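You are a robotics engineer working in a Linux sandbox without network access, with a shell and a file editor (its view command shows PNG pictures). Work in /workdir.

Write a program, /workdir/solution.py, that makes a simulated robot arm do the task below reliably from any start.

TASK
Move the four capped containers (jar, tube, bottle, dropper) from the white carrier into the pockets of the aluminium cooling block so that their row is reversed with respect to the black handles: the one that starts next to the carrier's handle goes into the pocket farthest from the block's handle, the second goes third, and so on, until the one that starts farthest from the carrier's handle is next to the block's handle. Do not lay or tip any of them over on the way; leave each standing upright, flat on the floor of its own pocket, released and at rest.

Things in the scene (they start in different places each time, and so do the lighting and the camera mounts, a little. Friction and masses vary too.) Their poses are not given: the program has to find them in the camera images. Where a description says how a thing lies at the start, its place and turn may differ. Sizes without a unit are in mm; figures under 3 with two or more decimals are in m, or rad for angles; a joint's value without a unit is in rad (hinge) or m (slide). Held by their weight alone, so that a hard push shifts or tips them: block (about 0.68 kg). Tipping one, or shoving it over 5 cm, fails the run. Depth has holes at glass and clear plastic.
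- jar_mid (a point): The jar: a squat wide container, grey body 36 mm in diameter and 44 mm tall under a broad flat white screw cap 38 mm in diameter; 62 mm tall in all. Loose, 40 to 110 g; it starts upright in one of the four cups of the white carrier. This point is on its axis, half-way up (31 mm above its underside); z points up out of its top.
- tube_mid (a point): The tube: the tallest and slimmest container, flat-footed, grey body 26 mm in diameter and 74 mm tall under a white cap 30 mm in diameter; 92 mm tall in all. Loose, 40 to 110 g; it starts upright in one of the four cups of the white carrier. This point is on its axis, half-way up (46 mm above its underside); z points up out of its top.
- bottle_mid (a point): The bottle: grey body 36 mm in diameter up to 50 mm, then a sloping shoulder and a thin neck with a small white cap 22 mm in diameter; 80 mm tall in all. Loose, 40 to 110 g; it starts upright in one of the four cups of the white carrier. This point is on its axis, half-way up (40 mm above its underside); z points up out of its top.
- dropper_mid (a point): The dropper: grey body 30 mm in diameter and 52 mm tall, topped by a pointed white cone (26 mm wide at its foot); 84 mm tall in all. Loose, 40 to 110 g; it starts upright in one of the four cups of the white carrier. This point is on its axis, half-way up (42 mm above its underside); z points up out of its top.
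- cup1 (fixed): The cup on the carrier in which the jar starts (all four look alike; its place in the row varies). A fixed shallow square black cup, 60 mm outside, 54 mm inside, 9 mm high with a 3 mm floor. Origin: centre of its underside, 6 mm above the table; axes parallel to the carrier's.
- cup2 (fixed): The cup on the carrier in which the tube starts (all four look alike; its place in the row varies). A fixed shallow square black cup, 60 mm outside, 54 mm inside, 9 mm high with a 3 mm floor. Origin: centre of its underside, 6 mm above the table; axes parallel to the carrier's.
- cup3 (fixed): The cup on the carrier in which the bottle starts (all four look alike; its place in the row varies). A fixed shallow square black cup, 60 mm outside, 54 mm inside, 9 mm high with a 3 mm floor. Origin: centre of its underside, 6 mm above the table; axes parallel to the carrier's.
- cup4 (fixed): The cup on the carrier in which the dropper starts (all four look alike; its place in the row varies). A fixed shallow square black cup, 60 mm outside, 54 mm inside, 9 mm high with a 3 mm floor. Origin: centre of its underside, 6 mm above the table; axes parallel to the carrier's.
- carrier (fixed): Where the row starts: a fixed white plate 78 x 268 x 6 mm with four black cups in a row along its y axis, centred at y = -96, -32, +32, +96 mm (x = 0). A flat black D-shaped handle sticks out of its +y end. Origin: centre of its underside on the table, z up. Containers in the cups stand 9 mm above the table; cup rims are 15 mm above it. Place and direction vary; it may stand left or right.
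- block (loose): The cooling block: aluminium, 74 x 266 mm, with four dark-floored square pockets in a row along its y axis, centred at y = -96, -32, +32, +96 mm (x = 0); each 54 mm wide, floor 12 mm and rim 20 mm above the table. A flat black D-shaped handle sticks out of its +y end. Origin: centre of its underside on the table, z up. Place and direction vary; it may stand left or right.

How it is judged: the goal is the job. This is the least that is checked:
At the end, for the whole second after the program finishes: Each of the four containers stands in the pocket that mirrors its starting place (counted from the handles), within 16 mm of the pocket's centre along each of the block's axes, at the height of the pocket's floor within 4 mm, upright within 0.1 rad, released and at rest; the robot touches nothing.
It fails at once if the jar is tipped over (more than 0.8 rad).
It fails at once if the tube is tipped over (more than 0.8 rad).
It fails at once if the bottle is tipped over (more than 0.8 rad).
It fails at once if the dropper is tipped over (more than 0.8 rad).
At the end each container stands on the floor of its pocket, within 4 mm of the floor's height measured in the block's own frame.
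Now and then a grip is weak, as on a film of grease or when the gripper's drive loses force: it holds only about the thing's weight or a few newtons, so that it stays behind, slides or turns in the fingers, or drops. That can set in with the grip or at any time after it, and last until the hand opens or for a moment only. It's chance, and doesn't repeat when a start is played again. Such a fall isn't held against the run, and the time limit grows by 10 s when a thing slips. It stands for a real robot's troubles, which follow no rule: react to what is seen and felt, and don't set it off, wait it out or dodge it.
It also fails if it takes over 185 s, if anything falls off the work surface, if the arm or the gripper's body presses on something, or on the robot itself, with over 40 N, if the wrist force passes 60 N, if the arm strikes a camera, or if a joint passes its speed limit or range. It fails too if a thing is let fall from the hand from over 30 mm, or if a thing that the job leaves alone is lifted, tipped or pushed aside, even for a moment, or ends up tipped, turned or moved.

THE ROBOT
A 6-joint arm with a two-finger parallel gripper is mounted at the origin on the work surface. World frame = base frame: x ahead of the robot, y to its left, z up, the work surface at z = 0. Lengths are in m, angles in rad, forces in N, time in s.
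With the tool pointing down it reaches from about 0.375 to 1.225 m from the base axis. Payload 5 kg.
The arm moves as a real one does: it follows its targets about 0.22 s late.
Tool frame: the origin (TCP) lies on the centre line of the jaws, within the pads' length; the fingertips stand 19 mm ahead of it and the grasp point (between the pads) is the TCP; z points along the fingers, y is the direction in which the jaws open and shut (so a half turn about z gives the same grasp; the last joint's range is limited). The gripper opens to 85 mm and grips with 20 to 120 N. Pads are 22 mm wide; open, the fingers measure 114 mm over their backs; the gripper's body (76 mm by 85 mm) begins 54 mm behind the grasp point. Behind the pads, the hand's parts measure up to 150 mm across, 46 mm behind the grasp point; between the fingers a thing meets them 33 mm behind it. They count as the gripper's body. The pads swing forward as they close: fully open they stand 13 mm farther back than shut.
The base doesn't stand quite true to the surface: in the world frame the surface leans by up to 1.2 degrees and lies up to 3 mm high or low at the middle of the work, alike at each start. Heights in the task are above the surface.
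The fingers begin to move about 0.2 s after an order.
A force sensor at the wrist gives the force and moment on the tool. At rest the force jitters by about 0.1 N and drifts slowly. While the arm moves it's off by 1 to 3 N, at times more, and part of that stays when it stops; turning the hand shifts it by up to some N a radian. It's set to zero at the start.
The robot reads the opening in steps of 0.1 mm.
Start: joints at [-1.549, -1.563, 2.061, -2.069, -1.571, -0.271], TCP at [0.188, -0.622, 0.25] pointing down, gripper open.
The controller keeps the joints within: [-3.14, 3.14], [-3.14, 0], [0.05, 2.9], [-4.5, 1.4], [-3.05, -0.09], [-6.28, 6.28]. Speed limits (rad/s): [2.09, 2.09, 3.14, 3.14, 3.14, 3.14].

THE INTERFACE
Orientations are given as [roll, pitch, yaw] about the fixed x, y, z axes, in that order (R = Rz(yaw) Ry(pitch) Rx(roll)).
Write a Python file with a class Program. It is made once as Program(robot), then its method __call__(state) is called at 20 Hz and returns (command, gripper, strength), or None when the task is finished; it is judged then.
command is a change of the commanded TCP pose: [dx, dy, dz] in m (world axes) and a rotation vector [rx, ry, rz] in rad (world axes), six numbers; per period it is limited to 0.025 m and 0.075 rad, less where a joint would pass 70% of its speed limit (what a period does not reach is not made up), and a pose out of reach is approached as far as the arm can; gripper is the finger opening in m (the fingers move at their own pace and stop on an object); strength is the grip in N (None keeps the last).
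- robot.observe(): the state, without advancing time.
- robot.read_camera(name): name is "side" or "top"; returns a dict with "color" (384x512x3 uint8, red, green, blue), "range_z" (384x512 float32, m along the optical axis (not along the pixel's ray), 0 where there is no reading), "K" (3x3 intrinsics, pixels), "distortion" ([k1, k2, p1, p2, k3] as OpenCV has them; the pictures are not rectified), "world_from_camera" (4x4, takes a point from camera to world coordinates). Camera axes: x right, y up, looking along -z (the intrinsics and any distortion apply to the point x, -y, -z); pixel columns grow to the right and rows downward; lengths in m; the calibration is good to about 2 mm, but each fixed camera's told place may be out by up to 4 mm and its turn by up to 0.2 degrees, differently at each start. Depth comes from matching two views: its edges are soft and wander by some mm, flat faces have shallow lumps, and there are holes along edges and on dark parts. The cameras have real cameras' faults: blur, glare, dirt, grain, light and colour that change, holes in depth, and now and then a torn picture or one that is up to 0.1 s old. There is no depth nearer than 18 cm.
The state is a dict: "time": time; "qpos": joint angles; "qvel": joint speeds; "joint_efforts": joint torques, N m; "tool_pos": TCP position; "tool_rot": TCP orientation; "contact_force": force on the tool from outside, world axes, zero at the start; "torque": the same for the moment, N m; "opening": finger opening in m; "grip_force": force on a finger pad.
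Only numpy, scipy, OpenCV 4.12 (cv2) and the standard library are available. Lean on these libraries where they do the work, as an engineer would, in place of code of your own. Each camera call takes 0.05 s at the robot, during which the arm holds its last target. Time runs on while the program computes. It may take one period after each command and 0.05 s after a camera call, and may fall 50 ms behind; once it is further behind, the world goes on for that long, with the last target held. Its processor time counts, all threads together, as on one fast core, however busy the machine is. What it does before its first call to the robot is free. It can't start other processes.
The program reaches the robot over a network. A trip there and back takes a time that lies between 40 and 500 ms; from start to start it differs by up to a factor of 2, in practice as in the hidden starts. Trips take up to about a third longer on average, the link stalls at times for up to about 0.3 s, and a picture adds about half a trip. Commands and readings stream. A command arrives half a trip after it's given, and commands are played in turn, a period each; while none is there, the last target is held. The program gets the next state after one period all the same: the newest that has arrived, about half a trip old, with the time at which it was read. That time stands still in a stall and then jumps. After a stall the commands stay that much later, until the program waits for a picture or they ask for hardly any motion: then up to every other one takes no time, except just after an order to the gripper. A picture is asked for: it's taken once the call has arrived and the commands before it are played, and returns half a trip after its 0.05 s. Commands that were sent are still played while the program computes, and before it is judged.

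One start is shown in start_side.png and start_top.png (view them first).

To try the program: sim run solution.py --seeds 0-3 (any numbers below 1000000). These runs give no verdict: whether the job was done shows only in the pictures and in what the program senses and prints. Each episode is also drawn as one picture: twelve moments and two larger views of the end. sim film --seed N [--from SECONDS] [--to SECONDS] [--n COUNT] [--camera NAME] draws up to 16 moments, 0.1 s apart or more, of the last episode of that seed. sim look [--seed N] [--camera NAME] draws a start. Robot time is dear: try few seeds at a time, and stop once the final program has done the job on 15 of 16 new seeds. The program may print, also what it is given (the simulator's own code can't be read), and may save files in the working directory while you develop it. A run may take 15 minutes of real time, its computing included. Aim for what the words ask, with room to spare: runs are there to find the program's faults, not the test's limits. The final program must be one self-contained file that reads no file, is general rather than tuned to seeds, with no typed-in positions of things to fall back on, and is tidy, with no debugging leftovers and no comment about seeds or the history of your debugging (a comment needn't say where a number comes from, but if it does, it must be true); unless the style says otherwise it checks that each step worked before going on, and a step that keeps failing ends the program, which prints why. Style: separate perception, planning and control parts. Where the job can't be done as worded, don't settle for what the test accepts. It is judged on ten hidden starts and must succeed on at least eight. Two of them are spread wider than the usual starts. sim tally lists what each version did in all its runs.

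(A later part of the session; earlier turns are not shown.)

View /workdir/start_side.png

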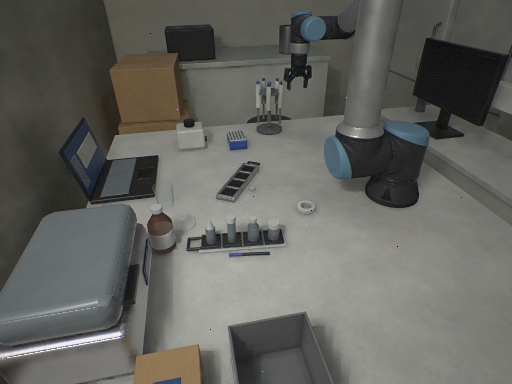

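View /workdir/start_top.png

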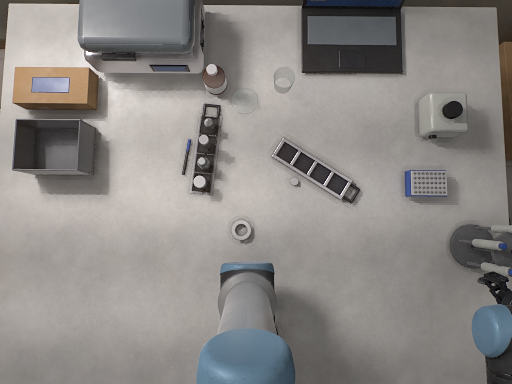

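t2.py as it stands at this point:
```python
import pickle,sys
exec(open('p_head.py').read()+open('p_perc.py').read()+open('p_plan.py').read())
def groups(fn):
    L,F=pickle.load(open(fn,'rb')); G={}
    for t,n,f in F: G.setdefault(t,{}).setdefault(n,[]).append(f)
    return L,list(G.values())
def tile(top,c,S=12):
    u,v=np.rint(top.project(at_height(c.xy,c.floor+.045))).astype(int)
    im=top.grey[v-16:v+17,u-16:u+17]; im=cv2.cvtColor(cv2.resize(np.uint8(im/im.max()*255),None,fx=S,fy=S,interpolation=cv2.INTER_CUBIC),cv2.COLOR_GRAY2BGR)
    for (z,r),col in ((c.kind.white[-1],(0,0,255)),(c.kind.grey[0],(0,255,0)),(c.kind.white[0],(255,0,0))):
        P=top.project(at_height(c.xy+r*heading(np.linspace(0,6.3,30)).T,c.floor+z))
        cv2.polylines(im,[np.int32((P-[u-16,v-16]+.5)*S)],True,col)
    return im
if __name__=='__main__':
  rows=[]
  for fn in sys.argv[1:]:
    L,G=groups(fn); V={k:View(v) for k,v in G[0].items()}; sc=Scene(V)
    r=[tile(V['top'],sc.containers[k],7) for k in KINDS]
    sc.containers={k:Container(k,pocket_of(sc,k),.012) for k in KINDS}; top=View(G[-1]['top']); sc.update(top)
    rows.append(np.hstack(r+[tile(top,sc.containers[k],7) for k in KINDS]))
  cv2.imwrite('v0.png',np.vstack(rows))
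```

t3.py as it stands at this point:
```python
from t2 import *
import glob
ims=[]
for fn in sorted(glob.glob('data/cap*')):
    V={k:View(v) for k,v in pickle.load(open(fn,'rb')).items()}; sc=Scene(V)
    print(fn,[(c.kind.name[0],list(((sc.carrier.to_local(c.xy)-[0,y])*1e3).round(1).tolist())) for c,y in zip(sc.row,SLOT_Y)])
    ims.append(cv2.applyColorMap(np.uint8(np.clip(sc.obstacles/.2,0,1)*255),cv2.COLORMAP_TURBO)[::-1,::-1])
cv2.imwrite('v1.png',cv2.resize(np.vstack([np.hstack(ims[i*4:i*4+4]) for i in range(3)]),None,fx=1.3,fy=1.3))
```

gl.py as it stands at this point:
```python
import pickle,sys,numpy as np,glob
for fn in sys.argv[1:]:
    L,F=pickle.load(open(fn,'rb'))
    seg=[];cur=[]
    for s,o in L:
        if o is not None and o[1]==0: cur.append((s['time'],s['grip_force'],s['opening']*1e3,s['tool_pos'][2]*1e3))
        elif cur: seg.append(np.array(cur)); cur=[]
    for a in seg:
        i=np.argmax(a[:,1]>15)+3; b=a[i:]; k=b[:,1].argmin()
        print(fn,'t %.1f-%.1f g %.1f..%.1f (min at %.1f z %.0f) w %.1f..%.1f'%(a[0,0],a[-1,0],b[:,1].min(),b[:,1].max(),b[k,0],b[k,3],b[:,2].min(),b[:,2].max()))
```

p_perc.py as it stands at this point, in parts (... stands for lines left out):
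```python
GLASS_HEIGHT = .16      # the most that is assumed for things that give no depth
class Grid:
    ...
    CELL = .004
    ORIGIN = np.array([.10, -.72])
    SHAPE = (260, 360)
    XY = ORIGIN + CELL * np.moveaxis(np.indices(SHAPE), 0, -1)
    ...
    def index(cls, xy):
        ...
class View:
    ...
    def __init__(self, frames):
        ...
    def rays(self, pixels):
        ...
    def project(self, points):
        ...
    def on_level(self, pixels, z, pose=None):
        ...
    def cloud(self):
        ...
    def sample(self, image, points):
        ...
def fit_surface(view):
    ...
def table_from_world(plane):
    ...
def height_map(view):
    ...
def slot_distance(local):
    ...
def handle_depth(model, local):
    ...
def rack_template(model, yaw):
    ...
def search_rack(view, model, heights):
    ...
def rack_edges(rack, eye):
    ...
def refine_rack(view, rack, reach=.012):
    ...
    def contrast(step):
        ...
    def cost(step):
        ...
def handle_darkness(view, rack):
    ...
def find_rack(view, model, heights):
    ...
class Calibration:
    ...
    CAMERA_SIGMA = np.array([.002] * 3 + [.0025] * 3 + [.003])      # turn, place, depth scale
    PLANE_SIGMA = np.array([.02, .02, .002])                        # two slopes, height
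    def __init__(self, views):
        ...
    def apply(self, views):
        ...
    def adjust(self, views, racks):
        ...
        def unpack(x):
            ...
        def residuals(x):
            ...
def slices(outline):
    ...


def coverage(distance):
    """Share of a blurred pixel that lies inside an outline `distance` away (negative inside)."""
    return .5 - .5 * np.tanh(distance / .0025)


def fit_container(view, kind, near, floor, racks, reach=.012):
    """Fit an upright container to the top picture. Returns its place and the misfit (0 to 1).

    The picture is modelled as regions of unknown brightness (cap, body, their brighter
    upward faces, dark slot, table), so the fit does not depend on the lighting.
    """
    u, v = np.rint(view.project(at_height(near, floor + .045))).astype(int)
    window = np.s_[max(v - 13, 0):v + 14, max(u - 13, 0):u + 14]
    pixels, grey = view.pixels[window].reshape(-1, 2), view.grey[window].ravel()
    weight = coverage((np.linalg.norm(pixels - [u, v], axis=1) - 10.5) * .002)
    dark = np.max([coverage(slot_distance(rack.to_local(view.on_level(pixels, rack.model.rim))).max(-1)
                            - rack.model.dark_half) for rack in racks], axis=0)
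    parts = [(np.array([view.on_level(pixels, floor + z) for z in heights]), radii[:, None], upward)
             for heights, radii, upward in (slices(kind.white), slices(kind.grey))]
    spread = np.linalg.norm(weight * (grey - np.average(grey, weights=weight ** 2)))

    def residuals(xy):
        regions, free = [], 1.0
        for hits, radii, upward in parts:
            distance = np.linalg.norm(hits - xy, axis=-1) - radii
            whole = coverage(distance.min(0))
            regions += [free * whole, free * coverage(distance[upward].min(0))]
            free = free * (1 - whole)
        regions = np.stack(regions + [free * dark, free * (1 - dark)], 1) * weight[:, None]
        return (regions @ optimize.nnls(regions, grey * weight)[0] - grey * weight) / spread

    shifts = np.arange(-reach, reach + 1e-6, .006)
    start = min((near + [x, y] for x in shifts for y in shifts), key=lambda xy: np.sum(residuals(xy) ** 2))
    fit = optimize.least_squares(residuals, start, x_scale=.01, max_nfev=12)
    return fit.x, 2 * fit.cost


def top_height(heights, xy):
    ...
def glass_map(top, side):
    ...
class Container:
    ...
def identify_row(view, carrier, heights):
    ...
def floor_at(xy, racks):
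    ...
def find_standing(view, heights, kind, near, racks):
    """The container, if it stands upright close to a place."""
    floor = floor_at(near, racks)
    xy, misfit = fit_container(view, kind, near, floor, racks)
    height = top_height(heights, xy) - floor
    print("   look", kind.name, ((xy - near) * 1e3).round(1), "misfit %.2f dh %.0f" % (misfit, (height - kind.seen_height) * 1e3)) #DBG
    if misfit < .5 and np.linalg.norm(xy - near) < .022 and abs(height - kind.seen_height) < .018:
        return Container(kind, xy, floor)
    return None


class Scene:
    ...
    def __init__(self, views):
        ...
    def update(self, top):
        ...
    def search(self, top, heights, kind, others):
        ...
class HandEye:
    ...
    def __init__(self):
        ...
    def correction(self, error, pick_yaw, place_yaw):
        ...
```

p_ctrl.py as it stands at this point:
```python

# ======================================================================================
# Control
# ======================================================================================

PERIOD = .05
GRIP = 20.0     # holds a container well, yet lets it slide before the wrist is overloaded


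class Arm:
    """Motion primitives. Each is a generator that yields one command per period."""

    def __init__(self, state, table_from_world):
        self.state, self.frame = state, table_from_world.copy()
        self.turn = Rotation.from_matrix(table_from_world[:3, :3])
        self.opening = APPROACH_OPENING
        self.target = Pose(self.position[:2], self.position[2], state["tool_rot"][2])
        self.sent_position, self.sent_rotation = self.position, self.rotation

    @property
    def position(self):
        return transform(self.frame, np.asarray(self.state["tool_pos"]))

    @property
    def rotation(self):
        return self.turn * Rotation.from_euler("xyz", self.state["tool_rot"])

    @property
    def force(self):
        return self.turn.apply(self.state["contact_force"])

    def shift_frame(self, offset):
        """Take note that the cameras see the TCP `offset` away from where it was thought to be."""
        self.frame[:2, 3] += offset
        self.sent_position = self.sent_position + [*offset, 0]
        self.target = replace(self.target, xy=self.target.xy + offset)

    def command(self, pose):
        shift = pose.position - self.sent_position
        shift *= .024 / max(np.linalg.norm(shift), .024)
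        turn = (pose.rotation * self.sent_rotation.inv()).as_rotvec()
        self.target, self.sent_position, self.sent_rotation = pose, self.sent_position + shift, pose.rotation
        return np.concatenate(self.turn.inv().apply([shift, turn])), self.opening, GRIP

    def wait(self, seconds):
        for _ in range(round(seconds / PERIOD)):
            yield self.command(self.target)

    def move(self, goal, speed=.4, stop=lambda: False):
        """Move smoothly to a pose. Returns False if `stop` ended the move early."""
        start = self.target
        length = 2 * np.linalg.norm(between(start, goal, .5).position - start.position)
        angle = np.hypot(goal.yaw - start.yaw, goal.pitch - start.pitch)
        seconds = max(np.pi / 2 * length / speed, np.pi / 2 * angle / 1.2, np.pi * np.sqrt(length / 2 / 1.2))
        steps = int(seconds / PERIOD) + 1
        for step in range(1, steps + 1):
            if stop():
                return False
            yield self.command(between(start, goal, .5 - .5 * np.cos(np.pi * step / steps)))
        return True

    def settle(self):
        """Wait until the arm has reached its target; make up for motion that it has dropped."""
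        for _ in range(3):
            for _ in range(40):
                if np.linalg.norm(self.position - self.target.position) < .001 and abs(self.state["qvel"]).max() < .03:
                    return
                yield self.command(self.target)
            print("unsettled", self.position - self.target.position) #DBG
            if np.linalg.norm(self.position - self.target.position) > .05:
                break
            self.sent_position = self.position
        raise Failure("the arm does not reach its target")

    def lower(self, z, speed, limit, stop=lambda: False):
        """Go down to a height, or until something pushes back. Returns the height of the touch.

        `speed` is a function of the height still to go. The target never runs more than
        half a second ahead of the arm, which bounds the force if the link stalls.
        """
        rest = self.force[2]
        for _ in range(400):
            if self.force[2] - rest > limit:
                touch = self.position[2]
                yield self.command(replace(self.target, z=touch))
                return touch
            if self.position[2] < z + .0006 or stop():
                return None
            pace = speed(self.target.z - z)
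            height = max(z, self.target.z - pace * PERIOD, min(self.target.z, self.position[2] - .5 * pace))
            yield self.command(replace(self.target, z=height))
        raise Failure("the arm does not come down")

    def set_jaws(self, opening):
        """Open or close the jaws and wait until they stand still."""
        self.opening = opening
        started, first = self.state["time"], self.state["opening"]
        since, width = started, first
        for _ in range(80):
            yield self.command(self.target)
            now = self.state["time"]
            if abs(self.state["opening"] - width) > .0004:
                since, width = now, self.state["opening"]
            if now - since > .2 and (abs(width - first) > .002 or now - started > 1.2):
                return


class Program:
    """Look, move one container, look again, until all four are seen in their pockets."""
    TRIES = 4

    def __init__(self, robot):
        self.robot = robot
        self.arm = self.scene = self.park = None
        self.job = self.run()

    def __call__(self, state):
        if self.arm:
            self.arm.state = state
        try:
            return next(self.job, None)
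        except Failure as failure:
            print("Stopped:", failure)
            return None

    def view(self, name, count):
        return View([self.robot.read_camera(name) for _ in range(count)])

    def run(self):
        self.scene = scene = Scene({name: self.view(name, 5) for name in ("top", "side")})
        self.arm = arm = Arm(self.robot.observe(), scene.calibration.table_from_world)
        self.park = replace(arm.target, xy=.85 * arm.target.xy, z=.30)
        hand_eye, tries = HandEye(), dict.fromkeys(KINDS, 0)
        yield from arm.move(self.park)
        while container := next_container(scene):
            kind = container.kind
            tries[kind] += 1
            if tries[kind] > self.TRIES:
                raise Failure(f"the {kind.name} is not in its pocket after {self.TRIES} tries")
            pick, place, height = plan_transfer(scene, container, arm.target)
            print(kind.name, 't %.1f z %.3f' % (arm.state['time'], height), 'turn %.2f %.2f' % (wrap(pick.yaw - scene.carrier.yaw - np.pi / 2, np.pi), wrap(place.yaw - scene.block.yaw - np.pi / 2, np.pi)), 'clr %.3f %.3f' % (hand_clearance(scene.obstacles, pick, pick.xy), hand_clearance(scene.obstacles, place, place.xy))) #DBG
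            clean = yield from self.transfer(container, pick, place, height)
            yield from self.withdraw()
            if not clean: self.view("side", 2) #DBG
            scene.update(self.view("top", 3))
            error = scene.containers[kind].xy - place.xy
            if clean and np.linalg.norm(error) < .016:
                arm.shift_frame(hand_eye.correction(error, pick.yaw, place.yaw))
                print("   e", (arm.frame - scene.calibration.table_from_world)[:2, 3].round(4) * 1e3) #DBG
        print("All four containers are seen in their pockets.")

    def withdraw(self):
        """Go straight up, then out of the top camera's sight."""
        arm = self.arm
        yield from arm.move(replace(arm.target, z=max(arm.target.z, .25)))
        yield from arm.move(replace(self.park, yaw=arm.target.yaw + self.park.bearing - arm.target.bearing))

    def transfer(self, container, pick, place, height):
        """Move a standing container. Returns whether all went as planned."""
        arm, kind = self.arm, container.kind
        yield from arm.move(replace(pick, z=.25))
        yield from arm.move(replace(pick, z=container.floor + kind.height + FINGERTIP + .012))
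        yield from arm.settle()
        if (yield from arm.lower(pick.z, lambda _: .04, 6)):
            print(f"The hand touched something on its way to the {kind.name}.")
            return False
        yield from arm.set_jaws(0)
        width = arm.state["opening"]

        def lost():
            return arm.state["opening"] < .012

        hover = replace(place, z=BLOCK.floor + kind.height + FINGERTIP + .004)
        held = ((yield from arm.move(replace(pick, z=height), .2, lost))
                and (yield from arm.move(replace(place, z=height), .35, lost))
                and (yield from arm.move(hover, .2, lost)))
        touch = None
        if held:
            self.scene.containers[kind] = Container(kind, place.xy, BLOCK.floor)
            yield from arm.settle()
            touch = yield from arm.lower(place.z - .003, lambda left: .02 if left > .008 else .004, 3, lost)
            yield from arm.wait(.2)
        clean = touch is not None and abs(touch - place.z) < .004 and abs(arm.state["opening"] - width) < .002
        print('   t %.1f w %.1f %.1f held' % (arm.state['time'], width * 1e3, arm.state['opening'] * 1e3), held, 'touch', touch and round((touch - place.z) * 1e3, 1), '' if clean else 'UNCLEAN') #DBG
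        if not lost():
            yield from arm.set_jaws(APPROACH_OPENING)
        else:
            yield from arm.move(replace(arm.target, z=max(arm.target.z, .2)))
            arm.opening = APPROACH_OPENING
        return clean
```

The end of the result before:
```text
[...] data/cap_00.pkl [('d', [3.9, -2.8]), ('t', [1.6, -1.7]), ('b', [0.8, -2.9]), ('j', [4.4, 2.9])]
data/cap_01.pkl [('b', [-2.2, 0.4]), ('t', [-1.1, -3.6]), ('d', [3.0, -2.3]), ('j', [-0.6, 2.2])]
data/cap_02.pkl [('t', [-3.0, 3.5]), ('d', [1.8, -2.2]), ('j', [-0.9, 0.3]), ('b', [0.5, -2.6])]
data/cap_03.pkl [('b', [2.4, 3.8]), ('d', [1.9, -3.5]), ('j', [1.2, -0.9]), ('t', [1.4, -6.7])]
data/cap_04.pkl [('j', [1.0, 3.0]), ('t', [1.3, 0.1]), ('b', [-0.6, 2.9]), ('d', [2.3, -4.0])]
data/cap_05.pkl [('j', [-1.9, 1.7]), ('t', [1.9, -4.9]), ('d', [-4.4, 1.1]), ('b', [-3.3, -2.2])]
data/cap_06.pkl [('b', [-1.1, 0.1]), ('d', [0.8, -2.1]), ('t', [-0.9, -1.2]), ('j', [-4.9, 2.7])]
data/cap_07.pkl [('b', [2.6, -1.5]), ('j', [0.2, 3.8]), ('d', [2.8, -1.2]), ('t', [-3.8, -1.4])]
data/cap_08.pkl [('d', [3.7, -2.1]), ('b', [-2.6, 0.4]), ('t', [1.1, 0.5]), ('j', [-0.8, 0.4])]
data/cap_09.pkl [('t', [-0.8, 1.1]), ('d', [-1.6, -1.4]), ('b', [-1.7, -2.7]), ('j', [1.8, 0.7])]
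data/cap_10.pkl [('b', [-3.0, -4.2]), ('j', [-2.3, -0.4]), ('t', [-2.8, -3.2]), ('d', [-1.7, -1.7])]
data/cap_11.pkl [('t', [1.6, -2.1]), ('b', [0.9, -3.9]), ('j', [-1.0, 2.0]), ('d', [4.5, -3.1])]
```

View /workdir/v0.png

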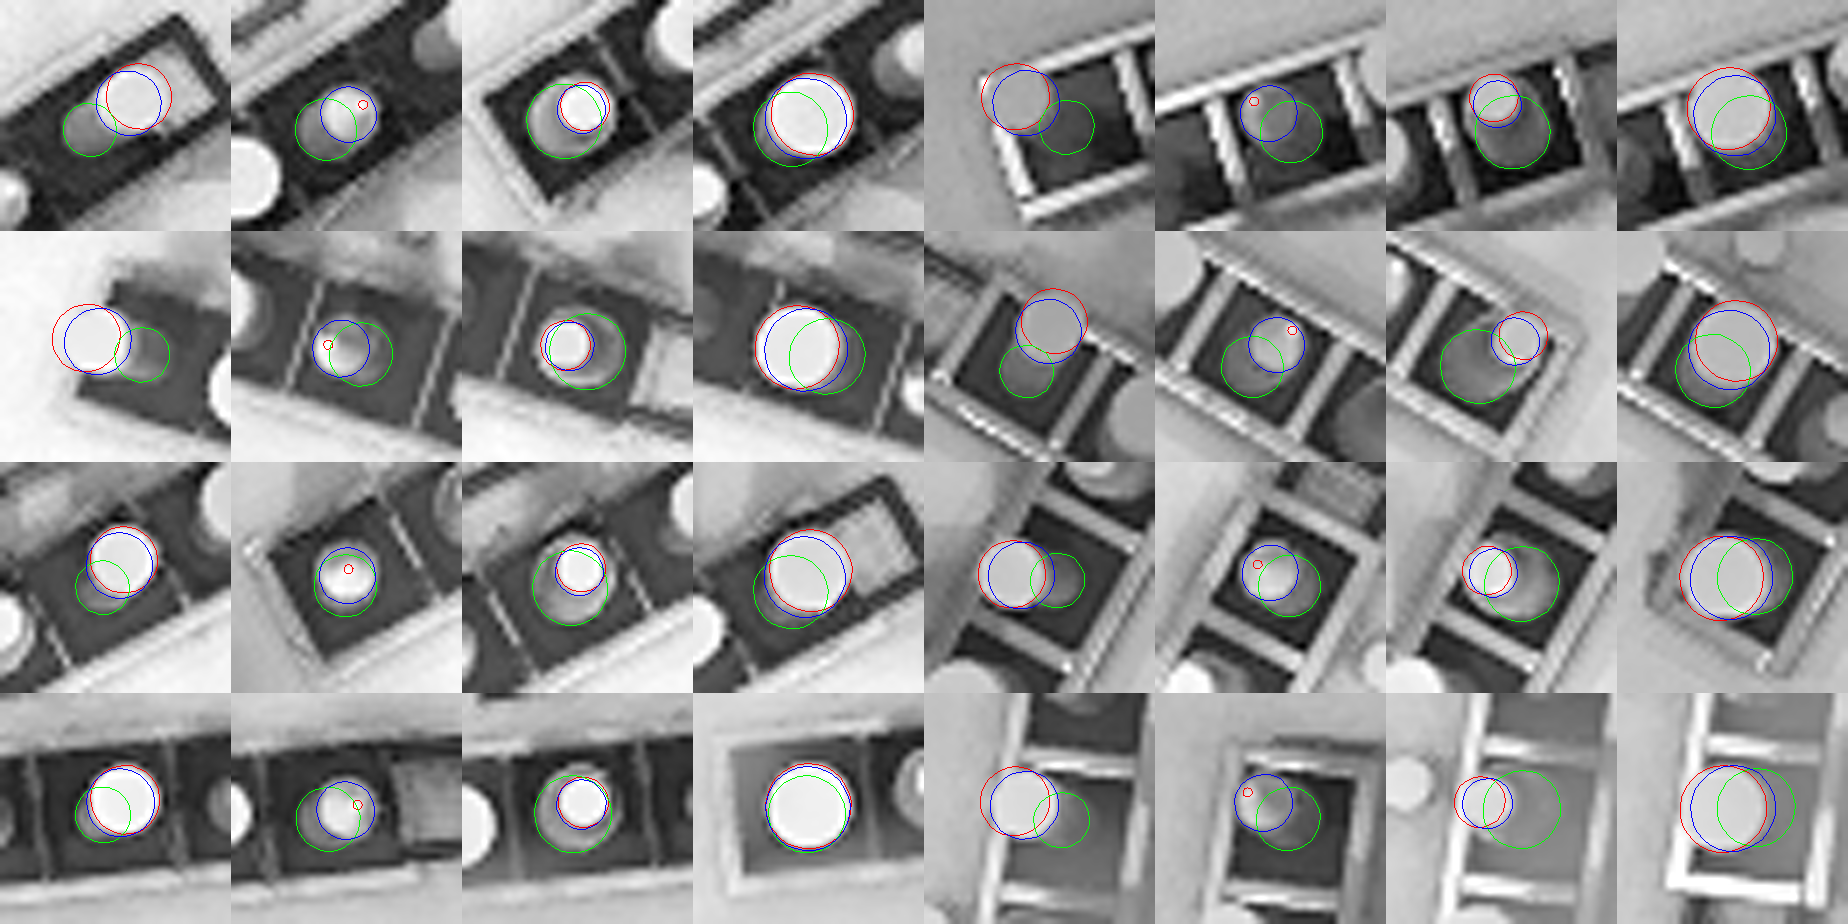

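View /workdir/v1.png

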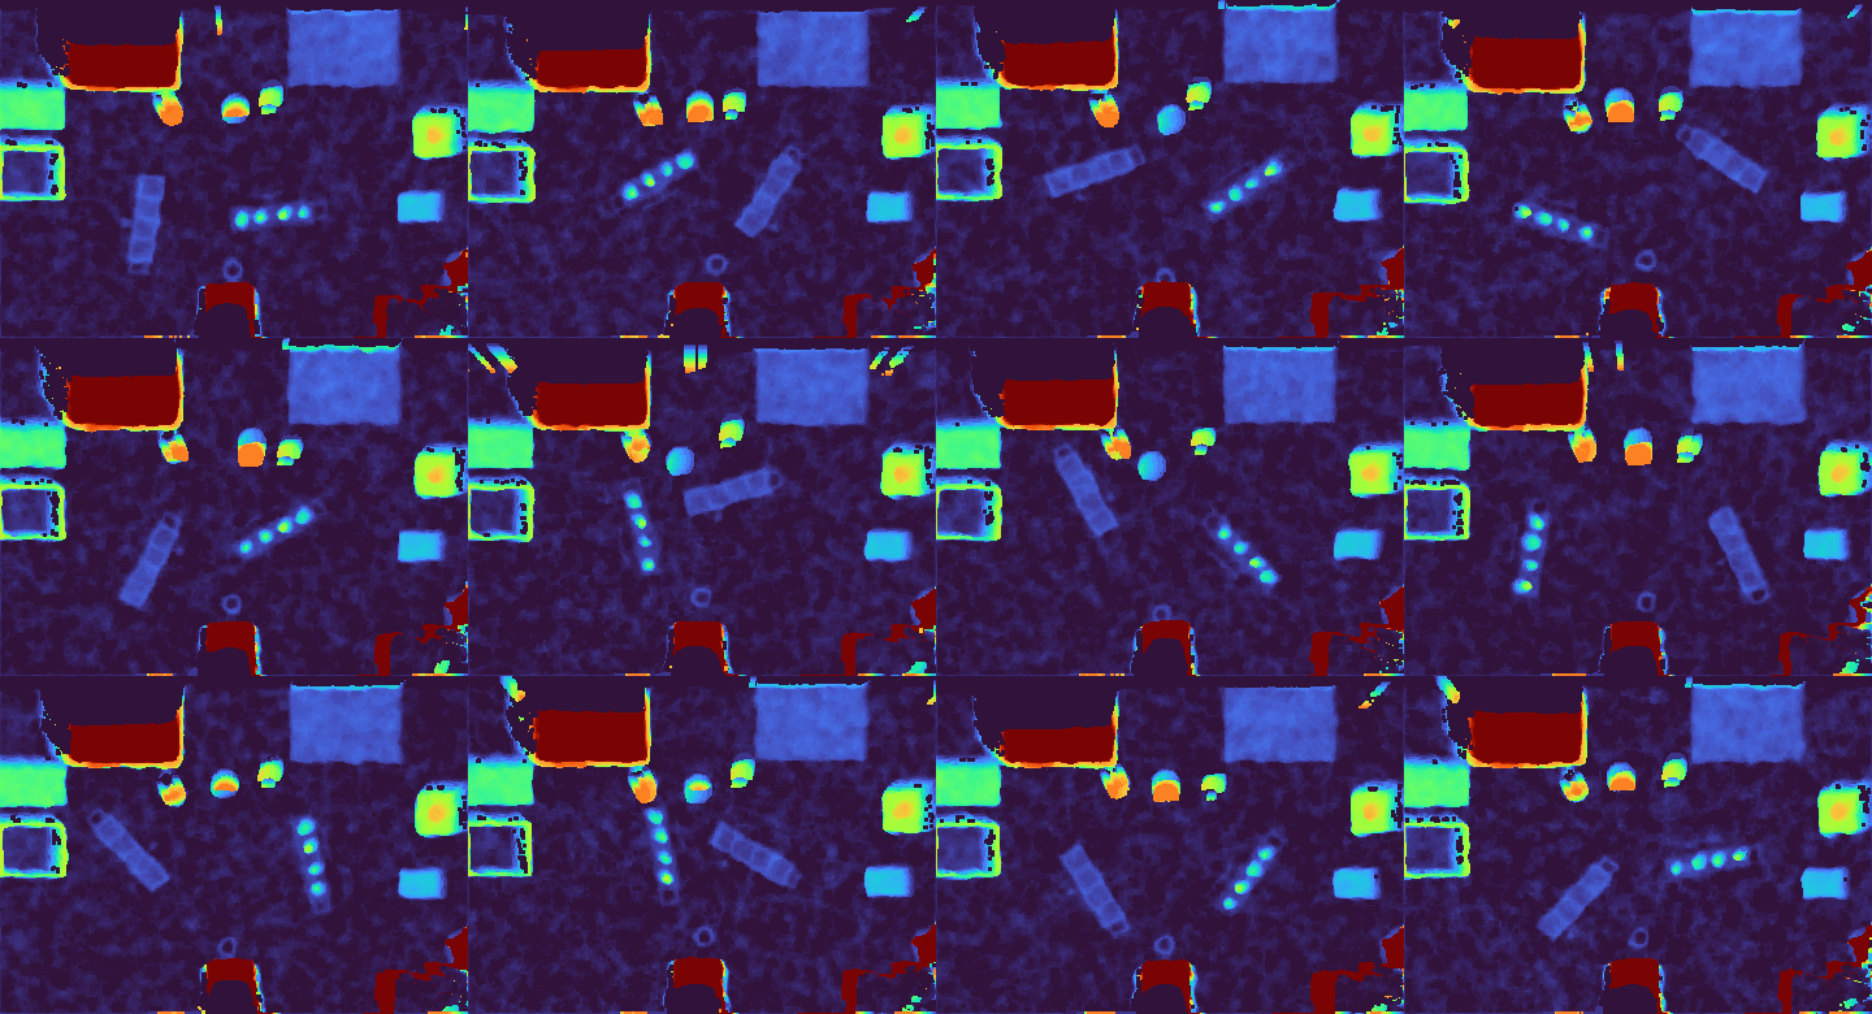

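```bash
cd /workdir; python3 - <<'E'
s=open('p_perc.py').read()
a=s.index('    dark = np.max([coverage(slot_distance'); b=s.index('    parts = [(np.array([view.on_level')
s=s[:a]+'''    ground = background_regions(view, pixels, racks)
'''+s[b:]
s=s.replace("regions + [free * dark, free * (1 - dark)]","regions + [free * region for region in ground]")
s=s.replace('''def fit_container(''','''def background_regions(view, pixels, racks):
    """Shares of each pixel that show the racks' dark parts, their light parts and the table."""
    dark = light = 0.0
    for rack in racks:
        local = rack.to_local(view.on_level(pixels, rack.model.rim))
        handle = handle_depth(rack.model, rack.to_local(view.on_level(pixels, rack.model.handle_height)))
        dark = np.maximum(dark, coverage(np.minimum(slot_distance(local).max(-1) - rack.model.dark_half,
                                                    abs(handle - HANDLE_BAR / 2) - HANDLE_BAR / 2)))
        light = np.maximum(light, coverage((abs(local) - rack.model.half_size).max(-1)))
    return [dark, (1 - dark) * light, (1 - dark) * (1 - light)]


def fit_container(''')
s=s.replace("upward faces, dark slot, table)","upward faces, and the background)")
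s=s.replace('''    print("   look", kind.name,''','''    if np.linalg.norm(xy - near) > .0005 or misfit > .3 or abs(height - kind.seen_height) > .01: print("   look", kind.name,''')
open('p_perc.py','w').write(s)
s=open('p_ctrl.py').read()
a=s.index("    def transfer(")
s=s[:a]+'''    def transfer(self, container, pick, place, height):
        """Move a standing container. Returns whether all went as planned."""
        arm, kind = self.arm, container.kind
        yield from arm.move(replace(pick, z=.25))
        yield from arm.move(replace(pick, z=container.floor + kind.height + FINGERTIP + .012))
        yield from arm.settle()
        if (yield from arm.lower(pick.z, lambda _: .04, 6)):
            print(f"The hand touched something on its way to the {kind.name}.")
            return False
        yield from arm.set_jaws(0)
        width = arm.state["opening"]

        def slipping():
            return arm.state["grip_force"] < GRIP / 2 or abs(arm.state["opening"] - width) > .002

        if not (yield from arm.move(replace(pick, z=height), .15, slipping)):
            print(f"The grip on the {kind.name} gave way; starting over.", arm.position[2] - pick.z)
            yield from arm.wait(.6)
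            yield from self.set_down(kind, pick)
            return False
        if (yield from arm.move(replace(place, z=height), .35, arm.is_empty)):
            self.scene.containers[kind] = Container(kind, place.xy, BLOCK.floor)
        touch = yield from self.set_down(kind, place)
        return touch is not None and abs(touch - place.z) < .003

    def set_down(self, kind, pose):
        """Lower what the hand holds until it stands, and let go. Returns the height of the touch."""
        arm, touch = self.arm, None
        slack = kind.height + FINGERTIP - kind.grasp_height     # how far it can have slid down in the jaws
        hover = replace(pose, z=min(arm.target.z, pose.z + slack + .004))
        if not arm.is_empty() and (yield from arm.move(hover, .2, arm.is_empty)):
            yield from arm.settle()
            touch = yield from arm.lower(pose.z - .003, lambda left: .02 if left > .008 else .004, 3, arm.is_empty)
            yield from arm.wait(.2)
        print('   t %.1f w %.1f g %.1f' % (arm.state['time'], arm.state['opening'] * 1e3, arm.state['grip_force']), 'touch', touch and round((touch - pose.z) * 1e3, 1)) #DBG
        if arm.is_empty():
            print(f"The {kind.name} has slipped out of the hand.", arm.position)
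            yield from arm.move(replace(arm.target, z=max(arm.target.z, .2)))
        yield from arm.set_jaws(APPROACH_OPENING)
        return touch
'''
s=s.replace('''    def shift_frame''','''    def is_empty(self):
        return self.state["opening"] < .012

    def shift_frame''')
open('p_ctrl.py','w').write(s)
E
python3 t2.py logs/0.37657.pkl; python3 t3.py | head -4; rm logs/0.3669* ; mkdir -p old; mv logs/* old/
cat p_head.py p_perc.py p_plan.py p_ctrl.py p_log.py > dev.py; time sim run dev.py --seeds 7-18 | grep -v drawn; python3 gl.py logs/* | awk '{split($5,a,"\\.\\."); if (a[1]<17) print}'
```

```text
   look tube [-0.1  4.6] misfit 0.12 dh -0
   look dropper [0.7 2.4] misfit 0.16 dh 1
   look bottle [0.2 1.5] misfit 0.16 dh -5
   look jar [0.  1.7] misfit 0.08 dh 2
data/cap_00.pkl [('d', [3.9, -2.8]), ('t', [1.6, -1.7]), ('b', [0.8, -2.9]), ('j', [4.4, 2.9])]
data/cap_01.pkl [('b', [-2.2, 0.4]), ('t', [-1.1, -3.6]), ('d', [3.0, -2.3]), ('j', [-0.6, 2.2])]
data/cap_02.pkl [('t', [-3.0, 3.2]), ('d', [1.8, -2.2]), ('j', [-0.9, 0.3]), ('b', [0.5, -2.6])]
data/cap_03.pkl [('b', [2.4, 3.8]), ('d', [1.9, -3.5]), ('j', [1.2, -0.9]), ('t', [1.4, -6.3])]
seed 7: ran (96.15 s, 1.82 s of it while the program computed)
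  peaks (forces smoothed over 0.04 s; joint_speed as a share of its limit): {'wrist_N': 18.35, 'joint_speed': 0.36}
  printed:
    tube t 4.7 z 0.225 turn 0.00 0.00 clr 0.040 0.050
       t 23.2 w 28.2 g 20.4 touch -0.1
       look tube [ 1.6 -2.8] misfit 0.07 dh 1
       e [ 1.9 -1.4]
    dropper t 26.2 z 0.192 turn 0.00 0.00 clr 0.032 0.035
       t 45.9 w 28.4 g 14.0 touch None
       look dropper [1.9 1. ] misfit 0.15 dh 1
    bottle t 49.2 z 0.195 turn 0.00 -0.00 clr 0.027 0.050
       t 68.3 w 34.8 g 22.4 touch 0.0
       look bottle [1.3 1.9] misfit 0.13 dh 0
       e [ 2.2 -0.4]
    jar t 72.0 z 0.183 turn -0.00 0.00 clr 0.050 0.032
       t 90.3 w 36.4 g 21.0 touch -0.0
       look jar [1.4 0.3] misfit 0.05 dh 0
       e [ 2.9 -0.1]
    All four containers are seen in their pockets.
    log logs/0.36427.pkl
seed 8: ran (120.25 s, 2.02 s of it while the program computed)
  peaks (forces smoothed over 0.04 s; joint_speed as a share of its limit): {'wrist_N': 15.26, 'joint_speed': 0.34}
  printed:
    tube t 4.0 z 0.225 turn 0.00 -0.00 clr 0.035 0.050
    The grip on the tube gave way; starting over. 0.004246544077468314
       t 13.5 w 28.3 g 21.2 touch 2.7
       look dropper [-0.3 -0.6] misfit 0.17 dh 3
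       look bottle [ 0.2 -0.5] misfit 0.11 dh -5
       look tube [ 0.9 -2.8] misfit 0.05 dh 2
    tube t 17.5 z 0.225 turn 0.00 0.00 clr 0.034 0.050
       t 34.0 w 28.2 g 20.0 touch 0.7
       look tube [-0.8  0.5] misfit 0.13 dh 0
       e [-0.6  0.1]
    dropper t 40.1 z 0.198 turn 0.00 0.00 clr 0.035 0.050
    The grip on the dropper gave way; starting over. 4.58017828638968e-05
       t 48.4 w 28.6 g 8.0 touch None
       look dropper [ 0.4 -3.1] misfit 0.20 dh 2
    dropper t 51.8 z 0.199 turn 0.00 0.00 clr 0.037 0.050
       t 67.6 w 28.0 g 21.2 touch 0.8
       look dropper [ 1.4 -2. ] misfit 0.16 dh -0
       e [ 0.3 -0.3]
    bottle t 73.1 z 0.207 turn 0.00 0.00 clr 0.050 0.031
       t 88.9 w 34.9 g 20.9 touch 0.8
       look bottle [2.1 0.5] misfit 0.15 dh 2
       e [1.1 0.3]
    jar t 94.7 z 0.248 turn -0.17 -0.17 clr 0.020 0.016
       t 111.5 w 36.4 g 20.4 touch 0.8
       look jar [ 1.3 -1.6] misfit 0.16 dh -2
       e [ 1.  -0.2]
    All four containers are seen in their pockets.
    log logs/0.39789.pkl
seed 9: ran (101.9 s, 1.92 s of it while the program computed)
  peaks (forces smoothed over 0.04 s; joint_speed as a share of its limit): {'wrist_N': 14.52, 'joint_speed': 0.5}
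  printed:
    tube t 4.0 z 0.230 turn 0.00 0.00 clr 0.036 0.050
       t 19.0 w 28.2 g 19.8 touch 0.3
       look tube [ 2.6 -1.1] misfit 0.09 dh -4
       e [2.4 0.7]
    dropper t 23.6 z 0.217 turn 0.00 0.00 clr 0.035 0.031
    The grip on the dropper gave way; starting over. 1.3568352238396697e-05
       t 33.4 w 28.8 g 3.4 touch None
       look dropper [0.2 2.7] misfit 0.17 dh 1
    dropper t 38.5 z 0.217 turn 0.00 0.00 clr 0.036 0.033
       t 55.0 w 28.1 g 21.2 touch 0.3
       look dropper [-0.2  2. ] misfit 0.12 dh -3
       e [2.1 1.4]
    bottle t 59.2 z 0.213 turn -0.00 0.00 clr 0.029 0.036
       t 75.7 w 35.2 g 20.7 touch 0.2
       look bottle [1.  0.6] misfit 0.09 dh 2
       e [2.5 2.1]
    jar t 79.6 z 0.198 turn 0.17 -0.00 clr 0.014 0.028
       t 96.1 w 36.3 g 20.4 touch -0.0
       look jar [ 0.9 -0.4] misfit 0.09 dh -1
       e [2.8 2.2]
    All four containers are seen in their pockets.
    log logs/0.37495.pkl
seed 10: ran (92.28 s, 1.78 s of it while the program computed)
  peaks (forces smoothed over 0.04 s; joint_speed as a share of its limit): {'wrist_N': 21.54, 'joint_speed': 0.38}
  printed:
    tube t 4.7 z 0.222 turn 0.00 0.00 clr 0.035 0.050
       t 19.9 w 28.2 g 20.0 touch -1.1
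       look tube [1.7 2.4] misfit 0.05 dh 2
       e [0.6 2. ]
    dropper t 25.1 z 0.192 turn 0.00 0.00 clr 0.050 0.035
       t 41.0 w 28.1 g 22.4 touch -0.9
       look dropper [-0.1  2.5] misfit 0.17 dh 2
       e [-0.1  2.6]
    bottle t 45.9 z 0.197 turn 0.00 -0.00 clr 0.025 0.050
       t 62.8 w 35.0 g 21.4 touch -1.3
       e [-0.2  2.5]
    jar t 68.7 z 0.171 turn 0.00 0.00 clr 0.050 0.019
       t 84.4 w 36.3 g 20.8 touch -1.2
       e [-0.2  2.5]
    All four containers are seen in their pockets.
    log logs/0.40248.pkl
seed 11: ran (103.81 s, 1.83 s of it while the program computed)
  peaks (forces smoothed over 0.04 s; joint_speed as a share of its limit): {'wrist_N': 20.68, 'joint_speed': 0.39}
  printed:
    tube t 4.7 z 0.226 turn -0.00 0.00 clr 0.037 0.050
    The grip on the tube gave way; starting over. 2.11530407672883e-05
       t 12.6 w 28.6 g 6.0 touch None
       look tube [-0.1 -0.6] misfit 0.10 dh -1
       look jar [-0.4  0.3] misfit 0.08 dh 1
    tube t 16.4 z 0.223 turn -0.00 -0.00 clr 0.034 0.050
       t 34.1 w 28.3 g 20.5 touch -0.1
       look tube [0.3 1.2] misfit 0.09 dh 2
       e [-0.2  0.9]
    dropper t 39.3 z 0.196 turn 0.00 0.00 clr 0.042 0.050
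       t 54.9 w 28.0 g 21.8 touch 0.1
       look tube [-0.   0.6] misfit 0.08 dh -0
       look dropper [-0.5 -1.2] misfit 0.11 dh 6
       e [0.  0.1]
    bottle t 59.8 z 0.201 turn -0.00 0.00 clr 0.023 0.029
       t 76.3 w 34.8 g 22.7 touch 0.1
       look bottle [1.  0.1] misfit 0.23 dh 2
       look dropper [ 0.7 -0.1] misfit 0.10 dh 4
       e [0.3 0.2]
    jar t 81.3 z 0.177 turn 0.35 0.00 clr 0.021 0.031
       t 96.6 w 36.4 g 21.3 touch 0.1
       look tube [-0.3 -0.5] misfit 0.10 dh 2
       look jar [ 0.7 -0.8] misfit 0.12 dh -0
       e [0.4 0.2]
    All four containers are seen in their pockets.
    log logs/0.37388.pkl
seed 12: ran (109.34 s, 1.96 s of it while the program computed)
  peaks (forces smoothed over 0.04 s; joint_speed as a share of its limit): {'wrist_N': 26.04, 'joint_speed': 0.36}
  printed:
    tube t 4.6 z 0.225 turn 0.00 0.00 clr 0.028 0.050
       t 22.1 w 28.3 g 20.1 touch 0.5
       look tube [-0.9  2.5] misfit 0.08 dh 2
       e [0.5 1.5]
    dropper t 25.5 z 0.195 turn 0.00 0.00 clr 0.039 0.050
       t 43.2 w 28.0 g 22.1 touch 0.6
       look dropper [0.6 1.5] misfit 0.14 dh -0
       e [1. 2.]
    bottle t 46.7 z 0.212 turn 0.00 0.00 clr 0.050 0.023
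    The grip on the bottle gave way; starting over. 5.764527395301505e-05
       t 57.4 w 35.4 g 7.1 touch None
    bottle t 63.1 z 0.208 turn 0.00 0.00 clr 0.050 0.028
       t 82.1 w 34.8 g 23.7 touch 0.6
       look bottle [0.  1.4] misfit 0.12 dh 1
       e [1.1 2.4]
    jar t 85.4 z 0.181 turn 0.00 0.00 clr 0.050 0.021
       t 103.7 w 36.4 g 21.2 touch 0.7
       look jar [-0.1  2. ] misfit 0.10 dh -3
       e [1.2 2.9]
    All four containers are seen in their pockets.
    log logs/0.38654.pkl
seed 13: ran (89.68 s, 1.78 s of it while the program computed)
  peaks (forces smoothed over 0.04 s; joint_speed as a share of its limit): {'wrist_N': 15.59, 'joint_speed': 0.54}
  printed:
    tube t 4.2 z 0.224 turn 0.00 0.00 clr 0.035 0.050
       t 20.6 w 28.3 g 20.1 touch 0.5
       look tube [-0.1  0.7] misfit 0.07 dh -1
       e [-0.2  0.5]
    dropper t 24.4 z 0.195 turn 0.00 -0.00 clr 0.039 0.050
       t 41.7 w 28.0 g 21.7 touch 0.2
       look dropper [-0.5  1.1] misfit 0.13 dh -1
       e [-0.4  0.8]
    bottle t 45.8 z 0.209 turn 0.00 0.00 clr 0.050 0.030
       t 62.8 w 34.9 g 20.8 touch 0.5
       look bottle [-0.2  0.5] misfit 0.11 dh 1
       e [-0.5  0.9]
    jar t 66.7 z 0.195 turn 0.00 -0.17 clr 0.050 0.021
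       t 83.9 w 36.4 g 20.6 touch 0.7
       look jar [ 0.6 -0.8] misfit 0.10 dh 1
       e [-0.4  0.8]
    All four containers are seen in their pockets.
    log logs/0.40016.pkl
seed 14: ran (104.53 s, 1.93 s of it while the program computed)
  peaks (forces smoothed over 0.04 s; joint_speed as a share of its limit): {'wrist_N': 24.31, 'joint_speed': 0.41}
  printed:
    tube t 4.6 z 0.225 turn 0.00 0.00 clr 0.033 0.050
    The grip on the tube gave way; starting over. 0.0004747088399746774
       t 14.5 w 28.3 g 21.9 touch 3.9
    tube t 19.4 z 0.226 turn -0.00 0.00 clr 0.033 0.050
       t 36.7 w 28.2 g 20.2 touch -0.7
       look tube [0.8 0.2] misfit 0.10 dh 3
       look jar [-0.5 -0.2] misfit 0.05 dh -3
       e [ 0.8 -0.1]
    dropper t 40.6 z 0.218 turn -0.00 0.00 clr 0.050 0.023
       t 55.7 w 27.6 g 23.5 touch 5.9
       look dropper [ 1.3 -0.6] misfit 0.16 dh 2
       look tube [ 0.5 -0.3] misfit 0.10 dh 5
    bottle t 59.9 z 0.207 turn -0.00 0.00 clr 0.037 0.035
       t 77.7 w 35.2 g 21.4 touch -0.6
       look bottle [ 1.3 -0.3] misfit 0.16 dh -0
       e [ 1.6 -0.5]
    jar t 81.4 z 0.183 turn 0.00 0.00 clr 0.031 0.034
       t 98.7 w 36.4 g 21.3 touch -0.9
       e [ 1.4 -0.6]
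    All four containers are seen in their pockets.
    log logs/0.39733.pkl
seed 15: ran (89.85 s, 1.78 s of it while the program computed)
  peaks (forces smoothed over 0.04 s; joint_speed as a share of its limit): {'wrist_N': 15.97, 'joint_speed': 0.51}
  printed:
    tube t 3.8 z 0.223 turn 0.00 0.00 clr 0.037 0.050
       t 18.4 w 28.2 g 20.0 touch -0.4
       look tube [-3.3  0.2] misfit 0.12 dh -1
       e [-1.8  1.1]
    dropper t 22.9 z 0.199 turn 0.00 0.00 clr 0.036 0.031
       t 39.7 w 28.1 g 21.1 touch -0.1
       look dropper [1.4 0.7] misfit 0.17 dh 3
       e [-1.1  1.3]
    bottle t 44.6 z 0.197 turn 0.00 0.00 clr 0.031 0.050
       t 61.2 w 35.2 g 20.6 touch 0.2
       look bottle [-1.   0.2] misfit 0.16 dh 2
       e [-1.2  1.5]
    jar t 66.6 z 0.171 turn -0.00 0.00 clr 0.050 0.028
       t 82.7 w 36.4 g 20.5 touch -0.1
       look jar [-0.7  0.6] misfit 0.10 dh -1
       e [-1.2  1.8]
    All four containers are seen in their pockets.
    log logs/0.37217.pkl
seed 16: ran (91.02 s, 1.84 s of it while the program computed)
  peaks (forces smoothed over 0.04 s; joint_speed as a share of its limit): {'wrist_N': 16.89, 'joint_speed': 0.4}
  printed:
    tube t 4.5 z 0.225 turn 0.00 0.00 clr 0.033 0.050
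       t 21.4 w 28.3 g 20.3 touch -0.5
       look tube [-0.6  0.6] misfit 0.07 dh 3
       e [-0.4  0.6]
    dropper t 25.1 z 0.221 turn 0.00 0.00 clr 0.030 0.031
       t 43.2 w 28.0 g 21.6 touch -0.4
       look dropper [ 1.7 -3.2] misfit 0.15 dh 4
       e [ 0.5 -0.7]
    bottle t 46.7 z 0.201 turn 0.00 0.00 clr 0.050 0.036
       t 64.2 w 34.9 g 21.2 touch -0.3
       e [ 0.6 -0.8]
    jar t 67.4 z 0.183 turn 0.00 0.00 clr 0.050 0.015
       t 84.8 w 36.4 g 20.8 touch -0.5
       look jar [ 0.1 -1.6] misfit 0.07 dh 0
       e [ 0.8 -1.1]
    All four containers are seen in their pockets.
    log logs/0.37824.pkl
seed 17: ran (101.64 s, 1.89 s of it while the program computed)
  peaks (forces smoothed over 0.04 s; joint_speed as a share of its limit): {'wrist_N': 18.66, 'joint_speed': 0.49}
  printed:
    tube t 4.2 z 0.225 turn 0.00 0.00 clr 0.035 0.050
    The grip on the tube gave way; starting over. -3.768576833221293e-05
       t 12.2 w 28.8 g 1.9 touch None
       look tube [-2.9  3.3] misfit 0.08 dh 1
    tube t 16.1 z 0.227 turn 0.00 0.00 clr 0.035 0.050
       t 32.7 w 28.3 g 19.3 touch -0.2
       look tube [2.4 4.8] misfit 0.09 dh -1
       e [-0.4  5.6]
    dropper t 37.7 z 0.194 turn 0.00 0.00 clr 0.037 0.050
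       t 52.3 w 27.6 g 23.3 touch 5.5
       look dropper [-2.9 -0.7] misfit 0.14 dh 1
    bottle t 57.1 z 0.196 turn 0.00 -0.00 clr 0.050 0.037
       t 73.3 w 34.8 g 21.8 touch -0.1
       look bottle [-2.6 -0.5] misfit 0.16 dh 2
       e [-1.   4.7]
    jar t 78.3 z 0.197 turn 0.87 0.17 clr 0.019 0.018
       t 94.2 w 36.4 g 20.9 touch -0.1
       look tube [0.6 5.1] misfit 0.14 dh -0
       look jar [-1.1 -1.9] misfit 0.10 dh -1
       e [-1.   3.8]
    All four containers are seen in their pockets.
    log logs/0.40507.pkl
seed 18: ran (105.89 s, 1.86 s of it while the program computed)
  peaks (forces smoothed over 0.04 s; joint_speed as a share of its limit): {'wrist_N': 13.75, 'joint_speed': 0.35}
  printed:
    tube t 4.0 z 0.226 turn 0.00 0.00 clr 0.033 0.050
    The grip on the tube gave way; starting over. -5.860932350970627e-06
       t 13.9 w 28.6 g 5.4 touch None
       look tube [0.6 0.5] misfit 0.08 dh 1
    tube t 20.1 z 0.224 turn 0.00 0.00 clr 0.032 0.050
       t 37.6 w 28.2 g 20.0 touch 0.9
       look tube [-1.  -2.1] misfit 0.08 dh -1
       e [-1.4 -0.8]
    dropper t 41.8 z 0.199 turn 0.00 0.00 clr 0.029 0.050
       t 58.6 w 28.1 g 21.4 touch 1.1
       look dropper [0.6 0.5] misfit 0.15 dh -1
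       e [-1.1 -0.6]
    bottle t 62.7 z 0.195 turn 0.17 0.00 clr 0.019 0.039
       t 79.1 w 34.9 g 20.7 touch 1.2
       look bottle [1.1 0.2] misfit 0.13 dh 3
       e [-0.8 -0.5]
    jar t 83.1 z 0.196 turn -0.70 -0.00 clr 0.019 0.023
       t 99.7 w 36.3 g 20.5 touch 1.0
       look jar [ 1.7 -0.5] misfit 0.08 dh -1
       e [-0.1 -1.1]
    All four containers are seen in their pockets.
    log logs/0.38595.pkl
12 run
logs/0.36427.pkl t 34.3-45.9 g 13.9..20.7 (min at 37.8 z 196) w 28.0..28.4
logs/0.37388.pkl t 9.7-12.6 g 5.1..19.7 (min at 12.4 z 72) w 28.3..28.7
logs/0.37495.pkl t 30.5-33.4 g 3.4..20.6 (min at 32.2 z 66) w 28.1..28.8
logs/0.38595.pkl t 11.0-13.9 g 4.5..19.7 (min at 13.6 z 80) w 28.2..28.7
logs/0.38654.pkl t 54.6-57.4 g 7.0..21.0 (min at 56.3 z 69) w 34.8..35.4
logs/0.39733.pkl t 10.8-14.4 g 3.5..21.9 (min at 12.1 z 82) w 28.2..28.8
logs/0.39733.pkl t 47.6-55.7 g 6.3..23.6 (min at 51.0 z 219) w 27.6..28.6
logs/0.39789.pkl t 9.1-13.5 g 4.2..21.4 (min at 10.4 z 81) w 28.2..28.7
logs/0.39789.pkl t 45.7-48.4 g 8.0..20.5 (min at 47.5 z 62) w 28.0..28.6
logs/0.40507.pkl t 9.3-12.2 g 1.6..20.0 (min at 11.9 z 73) w 28.2..28.9
logs/0.40507.pkl t 44.0-52.2 g 4.4..23.5 (min at 47.0 z 195) w 27.6..28.7

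real	4m32.003s
user	0m0.028s
sys	0m0.004s
```

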